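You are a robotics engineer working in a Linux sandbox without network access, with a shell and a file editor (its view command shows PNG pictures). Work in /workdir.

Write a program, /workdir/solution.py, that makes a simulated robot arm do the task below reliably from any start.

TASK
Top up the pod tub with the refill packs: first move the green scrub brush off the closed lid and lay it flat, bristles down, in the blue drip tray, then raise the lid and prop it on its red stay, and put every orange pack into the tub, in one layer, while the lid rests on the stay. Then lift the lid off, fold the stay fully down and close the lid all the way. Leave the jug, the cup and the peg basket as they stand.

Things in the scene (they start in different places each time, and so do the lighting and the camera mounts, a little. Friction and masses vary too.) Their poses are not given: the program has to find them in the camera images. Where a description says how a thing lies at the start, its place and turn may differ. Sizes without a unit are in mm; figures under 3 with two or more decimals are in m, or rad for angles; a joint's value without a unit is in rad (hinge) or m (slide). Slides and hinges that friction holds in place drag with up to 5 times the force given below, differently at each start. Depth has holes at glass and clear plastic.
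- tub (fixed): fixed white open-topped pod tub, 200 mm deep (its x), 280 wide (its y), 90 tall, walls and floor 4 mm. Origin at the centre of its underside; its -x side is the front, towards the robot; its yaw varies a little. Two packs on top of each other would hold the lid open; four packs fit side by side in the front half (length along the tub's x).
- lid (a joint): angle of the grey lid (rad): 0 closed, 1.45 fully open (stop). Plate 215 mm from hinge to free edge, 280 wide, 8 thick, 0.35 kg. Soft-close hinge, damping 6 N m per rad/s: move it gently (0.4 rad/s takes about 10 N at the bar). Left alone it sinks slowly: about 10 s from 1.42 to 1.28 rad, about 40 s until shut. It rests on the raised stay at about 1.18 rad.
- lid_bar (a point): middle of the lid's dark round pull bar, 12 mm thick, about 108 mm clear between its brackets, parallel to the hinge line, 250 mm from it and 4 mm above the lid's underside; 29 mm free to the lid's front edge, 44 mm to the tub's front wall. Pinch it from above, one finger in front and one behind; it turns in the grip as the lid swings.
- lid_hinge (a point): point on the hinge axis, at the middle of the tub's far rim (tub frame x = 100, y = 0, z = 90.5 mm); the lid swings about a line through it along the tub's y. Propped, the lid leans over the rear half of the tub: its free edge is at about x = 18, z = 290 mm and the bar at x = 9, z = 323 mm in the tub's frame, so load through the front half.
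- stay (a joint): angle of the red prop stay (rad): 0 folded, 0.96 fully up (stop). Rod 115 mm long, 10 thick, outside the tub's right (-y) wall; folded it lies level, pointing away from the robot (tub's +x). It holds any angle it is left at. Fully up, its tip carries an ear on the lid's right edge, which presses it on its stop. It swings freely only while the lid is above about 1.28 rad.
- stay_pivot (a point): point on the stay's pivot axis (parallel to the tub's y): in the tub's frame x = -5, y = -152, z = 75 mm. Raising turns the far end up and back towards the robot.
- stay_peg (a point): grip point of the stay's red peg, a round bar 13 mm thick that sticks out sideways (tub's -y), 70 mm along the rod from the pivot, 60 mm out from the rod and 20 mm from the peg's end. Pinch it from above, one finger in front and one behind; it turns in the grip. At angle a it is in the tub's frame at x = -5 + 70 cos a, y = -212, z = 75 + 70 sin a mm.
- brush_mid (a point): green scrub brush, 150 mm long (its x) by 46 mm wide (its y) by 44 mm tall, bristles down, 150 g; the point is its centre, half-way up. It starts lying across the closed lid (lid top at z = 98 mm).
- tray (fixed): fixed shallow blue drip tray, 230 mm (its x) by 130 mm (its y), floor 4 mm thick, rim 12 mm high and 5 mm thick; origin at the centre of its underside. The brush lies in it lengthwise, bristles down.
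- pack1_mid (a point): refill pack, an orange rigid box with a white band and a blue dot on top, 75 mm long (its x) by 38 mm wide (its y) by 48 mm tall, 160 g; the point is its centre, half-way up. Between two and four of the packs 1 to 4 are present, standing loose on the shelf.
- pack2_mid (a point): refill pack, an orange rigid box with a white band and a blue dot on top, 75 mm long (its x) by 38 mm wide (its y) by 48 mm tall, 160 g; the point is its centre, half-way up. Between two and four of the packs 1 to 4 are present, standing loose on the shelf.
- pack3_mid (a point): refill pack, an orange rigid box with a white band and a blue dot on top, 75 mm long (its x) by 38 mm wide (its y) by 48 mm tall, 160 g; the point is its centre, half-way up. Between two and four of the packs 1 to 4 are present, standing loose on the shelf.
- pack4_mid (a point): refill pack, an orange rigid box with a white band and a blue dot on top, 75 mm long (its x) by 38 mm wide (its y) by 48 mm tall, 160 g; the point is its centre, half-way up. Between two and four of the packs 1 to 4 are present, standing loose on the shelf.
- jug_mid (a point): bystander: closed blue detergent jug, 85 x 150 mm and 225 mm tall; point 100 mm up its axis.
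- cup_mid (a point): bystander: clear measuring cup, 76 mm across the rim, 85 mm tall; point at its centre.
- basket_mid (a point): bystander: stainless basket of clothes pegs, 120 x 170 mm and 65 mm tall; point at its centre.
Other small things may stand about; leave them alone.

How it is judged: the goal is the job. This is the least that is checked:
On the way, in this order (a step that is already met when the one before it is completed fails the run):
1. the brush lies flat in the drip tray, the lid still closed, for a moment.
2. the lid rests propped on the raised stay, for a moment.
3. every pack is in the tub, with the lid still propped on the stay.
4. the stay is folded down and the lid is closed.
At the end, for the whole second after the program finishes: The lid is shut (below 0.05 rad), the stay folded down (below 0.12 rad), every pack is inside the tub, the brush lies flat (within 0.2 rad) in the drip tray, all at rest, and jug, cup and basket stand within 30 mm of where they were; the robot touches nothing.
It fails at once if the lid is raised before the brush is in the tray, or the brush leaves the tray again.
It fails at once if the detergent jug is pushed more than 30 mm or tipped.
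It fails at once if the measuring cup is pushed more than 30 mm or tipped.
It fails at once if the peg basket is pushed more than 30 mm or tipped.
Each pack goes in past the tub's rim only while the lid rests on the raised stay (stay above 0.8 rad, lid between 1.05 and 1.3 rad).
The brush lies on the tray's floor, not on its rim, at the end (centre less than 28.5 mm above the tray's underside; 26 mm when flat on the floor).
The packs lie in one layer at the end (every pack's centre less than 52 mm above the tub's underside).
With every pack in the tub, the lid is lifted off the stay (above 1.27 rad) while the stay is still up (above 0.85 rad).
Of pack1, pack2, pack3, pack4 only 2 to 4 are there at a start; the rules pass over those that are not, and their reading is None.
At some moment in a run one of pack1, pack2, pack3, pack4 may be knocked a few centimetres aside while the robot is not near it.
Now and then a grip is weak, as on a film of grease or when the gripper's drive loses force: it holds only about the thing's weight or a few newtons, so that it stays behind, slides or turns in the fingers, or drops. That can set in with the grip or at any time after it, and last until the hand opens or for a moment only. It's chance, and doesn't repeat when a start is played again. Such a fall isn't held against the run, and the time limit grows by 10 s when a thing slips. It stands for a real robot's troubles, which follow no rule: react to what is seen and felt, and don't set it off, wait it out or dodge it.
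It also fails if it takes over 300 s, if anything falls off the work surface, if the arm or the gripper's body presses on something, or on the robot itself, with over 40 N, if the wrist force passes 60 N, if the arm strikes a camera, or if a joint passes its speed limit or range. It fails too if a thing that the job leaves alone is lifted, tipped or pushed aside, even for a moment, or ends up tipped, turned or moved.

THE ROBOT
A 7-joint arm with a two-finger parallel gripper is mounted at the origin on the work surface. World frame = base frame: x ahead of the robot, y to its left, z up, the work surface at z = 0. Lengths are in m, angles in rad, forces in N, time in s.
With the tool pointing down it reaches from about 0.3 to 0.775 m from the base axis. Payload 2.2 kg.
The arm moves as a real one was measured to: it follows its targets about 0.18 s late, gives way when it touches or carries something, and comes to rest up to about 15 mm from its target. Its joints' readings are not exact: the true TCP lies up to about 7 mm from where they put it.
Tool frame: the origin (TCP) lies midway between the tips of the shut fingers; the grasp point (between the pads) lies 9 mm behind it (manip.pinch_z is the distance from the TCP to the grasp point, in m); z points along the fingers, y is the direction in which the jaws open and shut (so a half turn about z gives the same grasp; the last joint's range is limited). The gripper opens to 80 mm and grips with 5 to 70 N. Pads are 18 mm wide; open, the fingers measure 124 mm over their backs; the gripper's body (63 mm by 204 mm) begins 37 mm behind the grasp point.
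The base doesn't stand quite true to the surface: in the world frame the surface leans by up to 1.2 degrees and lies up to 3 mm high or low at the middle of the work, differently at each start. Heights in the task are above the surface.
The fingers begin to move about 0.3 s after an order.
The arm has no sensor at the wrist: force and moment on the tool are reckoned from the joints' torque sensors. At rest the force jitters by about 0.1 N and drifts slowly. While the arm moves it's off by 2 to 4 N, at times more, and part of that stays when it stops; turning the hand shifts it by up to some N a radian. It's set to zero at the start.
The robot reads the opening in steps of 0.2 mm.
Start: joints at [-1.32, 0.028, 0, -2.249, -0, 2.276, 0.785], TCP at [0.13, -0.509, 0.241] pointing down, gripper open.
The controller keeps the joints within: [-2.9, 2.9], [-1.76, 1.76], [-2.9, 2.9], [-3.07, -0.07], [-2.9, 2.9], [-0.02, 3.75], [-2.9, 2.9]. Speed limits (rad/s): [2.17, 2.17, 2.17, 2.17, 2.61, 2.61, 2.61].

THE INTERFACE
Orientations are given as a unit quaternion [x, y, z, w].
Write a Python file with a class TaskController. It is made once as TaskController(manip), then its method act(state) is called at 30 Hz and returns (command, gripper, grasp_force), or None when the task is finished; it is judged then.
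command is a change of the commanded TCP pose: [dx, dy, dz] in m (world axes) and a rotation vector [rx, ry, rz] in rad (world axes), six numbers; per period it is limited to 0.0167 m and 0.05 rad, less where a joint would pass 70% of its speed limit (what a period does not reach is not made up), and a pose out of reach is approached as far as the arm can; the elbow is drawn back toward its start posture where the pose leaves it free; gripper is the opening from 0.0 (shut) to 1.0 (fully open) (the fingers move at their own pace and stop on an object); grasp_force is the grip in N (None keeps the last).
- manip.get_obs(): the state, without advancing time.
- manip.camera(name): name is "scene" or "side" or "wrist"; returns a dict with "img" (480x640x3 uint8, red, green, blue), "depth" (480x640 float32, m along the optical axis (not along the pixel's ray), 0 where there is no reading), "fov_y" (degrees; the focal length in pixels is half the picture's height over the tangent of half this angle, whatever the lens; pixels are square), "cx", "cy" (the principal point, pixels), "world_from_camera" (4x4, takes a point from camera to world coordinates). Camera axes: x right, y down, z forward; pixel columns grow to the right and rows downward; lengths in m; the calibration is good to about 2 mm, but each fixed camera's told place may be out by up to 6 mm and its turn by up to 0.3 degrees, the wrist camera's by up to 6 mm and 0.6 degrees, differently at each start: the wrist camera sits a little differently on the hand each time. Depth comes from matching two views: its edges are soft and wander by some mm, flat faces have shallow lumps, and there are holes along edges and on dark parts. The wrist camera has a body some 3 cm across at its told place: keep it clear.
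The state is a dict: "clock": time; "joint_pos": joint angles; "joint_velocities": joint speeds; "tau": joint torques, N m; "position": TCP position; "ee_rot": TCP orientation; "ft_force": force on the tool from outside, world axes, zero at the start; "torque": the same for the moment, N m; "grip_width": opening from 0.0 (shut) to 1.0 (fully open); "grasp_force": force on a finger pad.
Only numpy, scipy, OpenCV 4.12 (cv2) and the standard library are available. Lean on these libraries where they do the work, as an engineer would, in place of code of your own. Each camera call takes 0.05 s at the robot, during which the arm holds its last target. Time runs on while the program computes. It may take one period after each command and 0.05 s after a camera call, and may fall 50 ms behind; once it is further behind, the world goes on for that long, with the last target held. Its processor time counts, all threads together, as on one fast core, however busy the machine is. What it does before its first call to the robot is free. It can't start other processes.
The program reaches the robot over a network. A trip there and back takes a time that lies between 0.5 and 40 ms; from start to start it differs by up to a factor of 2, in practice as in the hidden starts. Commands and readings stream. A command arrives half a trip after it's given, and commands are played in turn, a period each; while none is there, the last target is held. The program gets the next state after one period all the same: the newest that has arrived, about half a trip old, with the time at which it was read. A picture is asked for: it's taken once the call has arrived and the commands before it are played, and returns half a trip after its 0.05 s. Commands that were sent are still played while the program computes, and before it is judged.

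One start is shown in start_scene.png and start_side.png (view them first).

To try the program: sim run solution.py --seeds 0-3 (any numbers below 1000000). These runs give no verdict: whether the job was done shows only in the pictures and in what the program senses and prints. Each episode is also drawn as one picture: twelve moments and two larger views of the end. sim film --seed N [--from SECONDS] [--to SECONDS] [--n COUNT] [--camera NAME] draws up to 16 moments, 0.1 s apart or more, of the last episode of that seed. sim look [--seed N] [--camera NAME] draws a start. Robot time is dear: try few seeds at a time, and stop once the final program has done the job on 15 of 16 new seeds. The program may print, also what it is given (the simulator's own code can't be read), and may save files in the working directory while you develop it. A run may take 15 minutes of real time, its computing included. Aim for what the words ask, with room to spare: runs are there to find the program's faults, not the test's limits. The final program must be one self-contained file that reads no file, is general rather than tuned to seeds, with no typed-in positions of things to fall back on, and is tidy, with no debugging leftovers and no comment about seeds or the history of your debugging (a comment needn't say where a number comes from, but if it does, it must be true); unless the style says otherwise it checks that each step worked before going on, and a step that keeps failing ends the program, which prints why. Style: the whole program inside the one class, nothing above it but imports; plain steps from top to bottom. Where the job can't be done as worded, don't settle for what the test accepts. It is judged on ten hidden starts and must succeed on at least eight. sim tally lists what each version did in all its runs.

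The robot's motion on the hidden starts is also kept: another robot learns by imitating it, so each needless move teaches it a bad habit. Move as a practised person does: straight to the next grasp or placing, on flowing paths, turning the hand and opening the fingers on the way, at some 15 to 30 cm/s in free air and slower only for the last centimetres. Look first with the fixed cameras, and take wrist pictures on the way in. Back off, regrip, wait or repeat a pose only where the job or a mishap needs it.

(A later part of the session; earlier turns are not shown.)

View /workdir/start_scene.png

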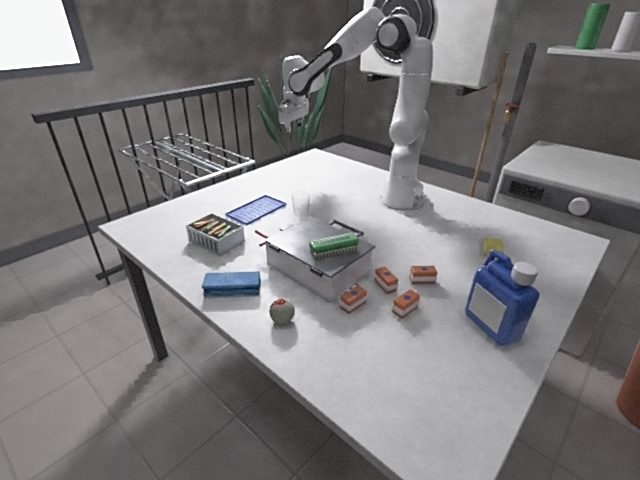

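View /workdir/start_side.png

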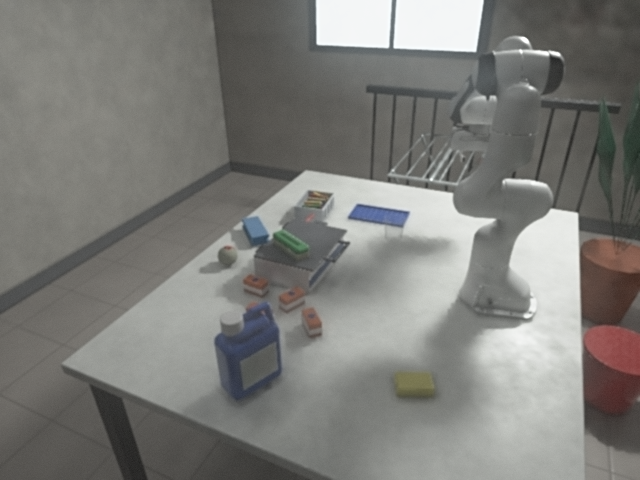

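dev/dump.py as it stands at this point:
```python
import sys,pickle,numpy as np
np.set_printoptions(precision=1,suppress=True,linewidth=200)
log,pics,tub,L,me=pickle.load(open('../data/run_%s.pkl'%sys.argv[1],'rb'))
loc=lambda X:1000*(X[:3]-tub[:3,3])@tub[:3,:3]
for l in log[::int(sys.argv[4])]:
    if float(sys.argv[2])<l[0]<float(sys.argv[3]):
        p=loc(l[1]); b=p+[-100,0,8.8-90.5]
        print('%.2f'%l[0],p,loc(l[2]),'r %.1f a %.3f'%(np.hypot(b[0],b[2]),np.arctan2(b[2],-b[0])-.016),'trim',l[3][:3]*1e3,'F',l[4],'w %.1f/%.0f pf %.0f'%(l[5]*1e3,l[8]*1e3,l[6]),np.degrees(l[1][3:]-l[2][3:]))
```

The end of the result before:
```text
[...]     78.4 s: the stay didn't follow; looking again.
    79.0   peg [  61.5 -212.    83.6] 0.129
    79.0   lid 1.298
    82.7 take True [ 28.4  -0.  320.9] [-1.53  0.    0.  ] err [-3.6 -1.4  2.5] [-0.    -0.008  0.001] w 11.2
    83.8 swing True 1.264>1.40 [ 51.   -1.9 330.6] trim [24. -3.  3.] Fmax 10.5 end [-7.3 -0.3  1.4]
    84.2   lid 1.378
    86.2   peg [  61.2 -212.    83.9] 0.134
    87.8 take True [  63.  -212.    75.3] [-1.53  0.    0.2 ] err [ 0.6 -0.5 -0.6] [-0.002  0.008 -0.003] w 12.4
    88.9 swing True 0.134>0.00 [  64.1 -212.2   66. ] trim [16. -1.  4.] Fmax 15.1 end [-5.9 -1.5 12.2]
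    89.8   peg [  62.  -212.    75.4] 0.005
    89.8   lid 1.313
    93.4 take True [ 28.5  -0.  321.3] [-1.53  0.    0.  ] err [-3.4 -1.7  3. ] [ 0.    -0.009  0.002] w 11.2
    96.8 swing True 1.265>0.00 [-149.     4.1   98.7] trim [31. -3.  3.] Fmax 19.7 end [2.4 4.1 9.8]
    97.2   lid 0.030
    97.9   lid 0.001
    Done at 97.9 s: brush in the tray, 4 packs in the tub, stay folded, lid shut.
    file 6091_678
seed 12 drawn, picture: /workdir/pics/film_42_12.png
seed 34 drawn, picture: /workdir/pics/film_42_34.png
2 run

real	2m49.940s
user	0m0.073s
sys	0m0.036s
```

```bash
cd /workdir/dev; python3 - <<'E'
import pickle,numpy as np
np.set_printoptions(precision=2,suppress=True,linewidth=200)
for f in('6091_678','5896_-589'):
    log=pickle.load(open('/workdir/data/run_%s.pkl'%f,'rb'))[0]
    t=np.array([l[0] for l in log]);Q=np.array([l[7] for l in log]);V=abs(Q[2:]-Q[:-2])/(t[2:]-t[:-2])[:,None]/[2.17,2.17,2.17,2.17,2.61,2.61,2.61]
    m=V.max(1); i=0
    for i in range(len(m)):
        if m[i]>.5 and m[i]==m[max(0,i-20):i+20].max(): print(f,'%.1f'%t[i],V[i],Q[i],log[i][1][:3])
E
python3 pl.py 6091_678 55 98;python3 dump.py 6091_678 78.8 82 3
```

View /workdir/dev/p.png

```text
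6091_678 10.5 [0.2  0.2  0.03 0.23 0.   0.04 0.54] [-0.69  0.24  0.   -2.26  0.02  2.47  0.26] [ 0.41 -0.34  0.14]
6091_678 11.2 [0.14 0.08 0.13 0.07 0.   0.   0.54] [-0.48 -0.    0.11 -2.51 -0.    2.49  1.22] [ 0.43 -0.16  0.17]
6091_678 36.0 [0.07 0.28 0.   0.35 0.17 0.   0.51] [-0.3   0.01  0.04 -2.48  0.22  2.64  1.75] [ 0.49 -0.12  0.19]
6091_678 41.0 [0.16 0.23 0.04 0.25 0.   0.   0.55] [ 0.39  0.25  0.12 -2.13 -0.15  2.25 -0.4 ] [0.48 0.25 0.17]
6091_678 59.5 [0.37 0.02 0.15 0.02 0.34 0.03 0.66] [ 0.29  0.31  0.03 -2.19  0.14  2.61 -2.12] [0.55 0.19 0.14]
6091_678 63.1 [0.21 0.34 0.02 0.6  0.   0.3  0.36] [ 0.54  0.44 -0.14 -1.91 -0.22  2.38 -1.56] [0.6  0.23 0.16]
6091_678 66.3 [0.12 0.17 0.07 0.11 0.17 0.13 0.68] [ 0.28  0.18 -0.13 -2.33 -0.14  2.67 -1.76] [0.55 0.08 0.17]
6091_678 69.1 [0.   0.14 0.   0.21 0.   0.04 0.51] [ 0.12  0.05 -0.02 -1.88  0.04  1.92  1.81] [0.57 0.07 0.37]
5896_-589 9.3 [0.13 0.21 0.   0.23 0.17 0.02 0.68] [-0.46  0.09  0.1  -2.38  0.15  2.53  1.24] [ 0.49 -0.18  0.17]
5896_-589 33.3 [0.07 0.23 0.04 0.06 0.04 0.25 0.51] [-0.57  0.21  0.09 -1.98  0.16  2.32  1.45] [ 0.56 -0.28  0.26]
5896_-589 45.5 [0.05 0.3  0.04 0.52 0.04 0.19 0.16] [ 0.31  0.64  0.14 -1.66 -0.18  2.39 -2.35] [0.65 0.29 0.13]
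5896_-589 48.5 [0.   0.33 0.1  0.6  0.03 0.13 0.16] [ 0.4   0.53 -0.02 -1.86 -0.02  2.51 -2.35] [0.62 0.24 0.13]
5896_-589 59.2 [0.24 0.   0.   0.   0.08 0.08 0.6 ] [-0.    0.22  0.07 -2.31  0.3   2.59 -2.33] [0.54 0.05 0.14]
5896_-589 68.0 [0.23 0.18 0.27 0.01 0.51 0.27 0.3 ] [ 0.02  0.58  0.58 -2.12  0.89  2.75 -1.29] [0.48 0.37 0.08]
5896_-589 77.0 [0.05 0.16 0.03 0.12 0.11 0.07 0.6 ] [ 0.07  0.15 -0.13 -2.38 -0.05  2.63 -1.97] [ 0.53 -0.04  0.15]
5896_-589 79.9 [0.   0.13 0.   0.2  0.   0.05 0.51] [-0.17 -0.02  0.06 -1.95  0.01  1.95  1.8 ] [ 0.56 -0.06  0.37]
[ 0.00190241 -0.00292462 -0.00031772]
q range [-1.32 -0.29 -0.16 -2.69 -0.39  1.78 -2.66] [ 0.63  0.93  0.47 -1.33  0.43  2.95  2.52]
78.82 [  49.9 -214.5  172.3] [  44.  -214.2  208.3] r 103.6 a 1.049 trim [29.6 -3.5  5. ] F [ 3.5  1.6 -0.2] w 36.4/36 pf 0 [0.8 0.3 0.3]
78.92 [  46.3 -213.8  184.1] [  44.  -214.2  208.3] r 115.6 a 1.071 trim [29.6 -3.3  4.3] F [ 2.6  1.5 -1.8] w 36.4/36 pf 0 [1.  0.3 0.1]
79.02 [  44.3 -213.4  197. ] [  44.  -214.2  208.3] r 128.1 a 1.105 trim [29.3 -3.   3.9] F [0.8 1.3 0.8] w 36.4/36 pf 0 [1.  0.2 0.1]
79.39 [  39.9 -213.1  208.1] [  44.  -213.6  225.7] r 139.9 a 1.111 trim [27.8 -2.7  4.1] F [ 0.4  2.1 -2.4] w 36.4/44 pf 0 [0.5 0.2 0.4]
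79.49 [  39.2 -213.   207.2] [  43.9 -210.7  251.7] r 139.5 a 1.104 trim [26.2 -2.4  3.7] F [ 0.6  3.1 -1.9] w 36.4/44 pf 0 [0.4 0.4 1.3]
79.59 [  39.2 -213.2  207.4] [  43.7 -204.8  277.2] r 139.6 a 1.104 trim [25.  -2.2  3.1] F [ 1.4  2.7 -2.4] w 36.4/44 pf 0 [0.3 0.4 2.2]
79.69 [  38.3 -213.1  210.8] [  43.4 -195.3  301.6] r 143.0 a 1.109 trim [23.6 -2.2  1.1] F [ 1.6  2.  -3.6] w 37.1/44 pf 0 [0.2 0.4 2.9]
79.79 [  37.6 -212.4  224.9] [  42.9 -182.   324.1] r 156.2 a 1.144 trim [21.8 -2.5 -2.3] F [-0.7  2.  -3.9] w 42.7/44 pf 0 [0.2 0.5 3.2]
79.89 [  38.3 -209.3  251.1] [  42.3 -164.5  343.5] r 180.3 a 1.206 trim [20.5 -3.  -4.1] F [ 1.4 -0.1 -1.8] w 43.9/44 pf 0 [0.2 0.5 3.3]
79.99 [  39.  -202.   283.3] [  41.6 -143.9  359.5] r 210.6 a 1.261 trim [19.6 -3.3 -2.7] F [ 2.  -1.5 -2. ] w 43.9/44 pf 0 [0.2 0.6 3.6]
80.09 [  38.7 -190.2  314.2] [  40.8 -120.9  372. ] r 240.4 a 1.297 trim [18.5 -3.1  0.9] F [ 1.3  1.9 -1.1] w 43.9/44 pf 0 [0.2 0.6 3.8]
80.19 [  38.  -174.1  338.7] [ 40.  -96.4 381. ] r 264.4 a 1.318 trim [17.3 -2.3  4.8] F [-0.3  0.5 -0.2] w 43.9/44 pf 0 [0.2 0.6 3.8]
80.29 [  37.5 -154.5  355.3] [ 39.1 -71.  387.3] r 280.7 a 1.330 trim [16.  -1.   7.3] F [ 0.2 -0.9  0.2] w 43.9/44 pf 0 [0.2 0.7 3.7]
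80.39 [  37.8 -132.6  365.3] [ 38.2 -45.1 391.2] r 290.4 a 1.339 trim [15.2  0.5  7.8] F [ 3.1  0.  -0.7] w 43.9/44 pf 0 [0.2 0.7 3.6]
80.49 [  37.4 -109.5  371.9] [ 37.4 -22.7 393. ] r 296.9 a 1.342 trim [14.5  1.9  6.9] F [2.6 0.9 0.5] w 43.9/44 pf 0 [0.2 0.7 3.3]
80.59 [ 36.3 -85.6 377.9] [ 36.8  -5.7 393.4] r 303.0 a 1.343 trim [13.6  3.1  5.6] F [ 2.6 -0.5 -0.2] w 43.9/44 pf 0 [0.2 0.6 2.9]
80.69 [ 34.9 -61.7 383.9] [ 36.6   0.  381.6] r 309.1 a 1.343 trim [12.5  3.9  4.8] F [ 0.5 -0.  -2.1] w 43.9/44 pf 0 [0.2 0.5 2.2]
80.79 [ 33.8 -39.  388.8] [ 36.6   0.  363.6] r 314.1 a 1.342 trim [11.3  4.5  4.6] F [-0.3  1.6 -1. ] w 43.9/44 pf 0 [0.1 0.4 1.4]
80.99 [ 34.2  -7.8 388.5] [ 31.   -0.  358.3] r 313.8 a 1.344 trim [10.3  4.8  5. ] F [-0.6  0.3  1.3] w 43.9/44 pf 0 [-0.   0.1  0.4]
81.09 [ 35.   -4.  383.1] [ 28.4  -0.  351.7] r 308.3 a 1.343 trim [10.1  4.4  4.4] F [ 0.3 -0.5 -1. ] w 43.9/44 pf 0 [-0.2 -0.1 -0. ]
81.19 [ 36.5  -4.5 375.2] [ 28.4  -0.  344. ] r 300.3 a 1.342 trim [10.4  3.   4.3] F [0.5 0.7 0.5] w 43.9/44 pf 0 [-0.3 -0.1 -0.6]
81.29 [ 38.6  -5.6 365.4] [ 28.4  -0.  336.3] r 290.3 a 1.342 trim [12.3  1.4  4.7] F [ 0.7  1.6 -1.5] w 43.9/44 pf 0 [-0.4 -0.1 -0.8]
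81.39 [ 38.9  -5.7 356.2] [ 28.4  -0.  328.6] r 281.2 a 1.336 trim [15.  -0.   4.2] F [-0.4  2.3  0.3] w 43.9/44 pf 0 [-0.4 -0.  -0.8]
81.49 [ 38.7  -5.2 348.1] [ 28.4  -0.  320.9] r 273.3 a 1.329 trim [17.7 -1.1  3.5] F [-1.2  3.6  0.6] w 43.9/44 pf 0 [-0.4 -0.  -0.6]
81.59 [ 38.4  -4.1 339.8] [ 28.4  -0.  320.9] r 265.3 a 1.320 trim [20.2 -1.9  2.8] F [ 0.5  0.7 -0.5] w 43.9/44 pf 0 [-0.2 -0.  -0.5]
81.69 [ 37.3  -2.5 331.5] [ 28.4  -0.  320.9] r 257.6 a 1.309 trim [22.3 -2.2  1.9] F [-1.3  0.7 -0.8] w 43.9/44 pf 0 [-0.1  0.  -0.4]
81.79 [ 35.5  -1.  324.4] [ 28.4  -0.  320.9] r 251.2 a 1.295 trim [23.8 -2.1  1. ] F [-0.4  1.5 -2.8] w 43.9/44 pf 0 [ 0.  -0.  -0.3]
81.89 [ 33.2  -0.1 320.2] [ 28.4  -0.  320.9] r 247.7 a 1.282 trim [24.7 -1.9  0.2] F [ 1.4  0.8 -0.4] w 43.9/44 pf 0 [ 0.1 -0.  -0.3]
81.99 [ 31.    0.  319.7] [ 28.4  -0.  320.9] r 247.8 a 1.273 trim [25.  -1.9 -0.2] F [ 2.5  1.7 -0.3] w 43.9/0 pf 0 [ 0.1 -0.1 -0.2]
```

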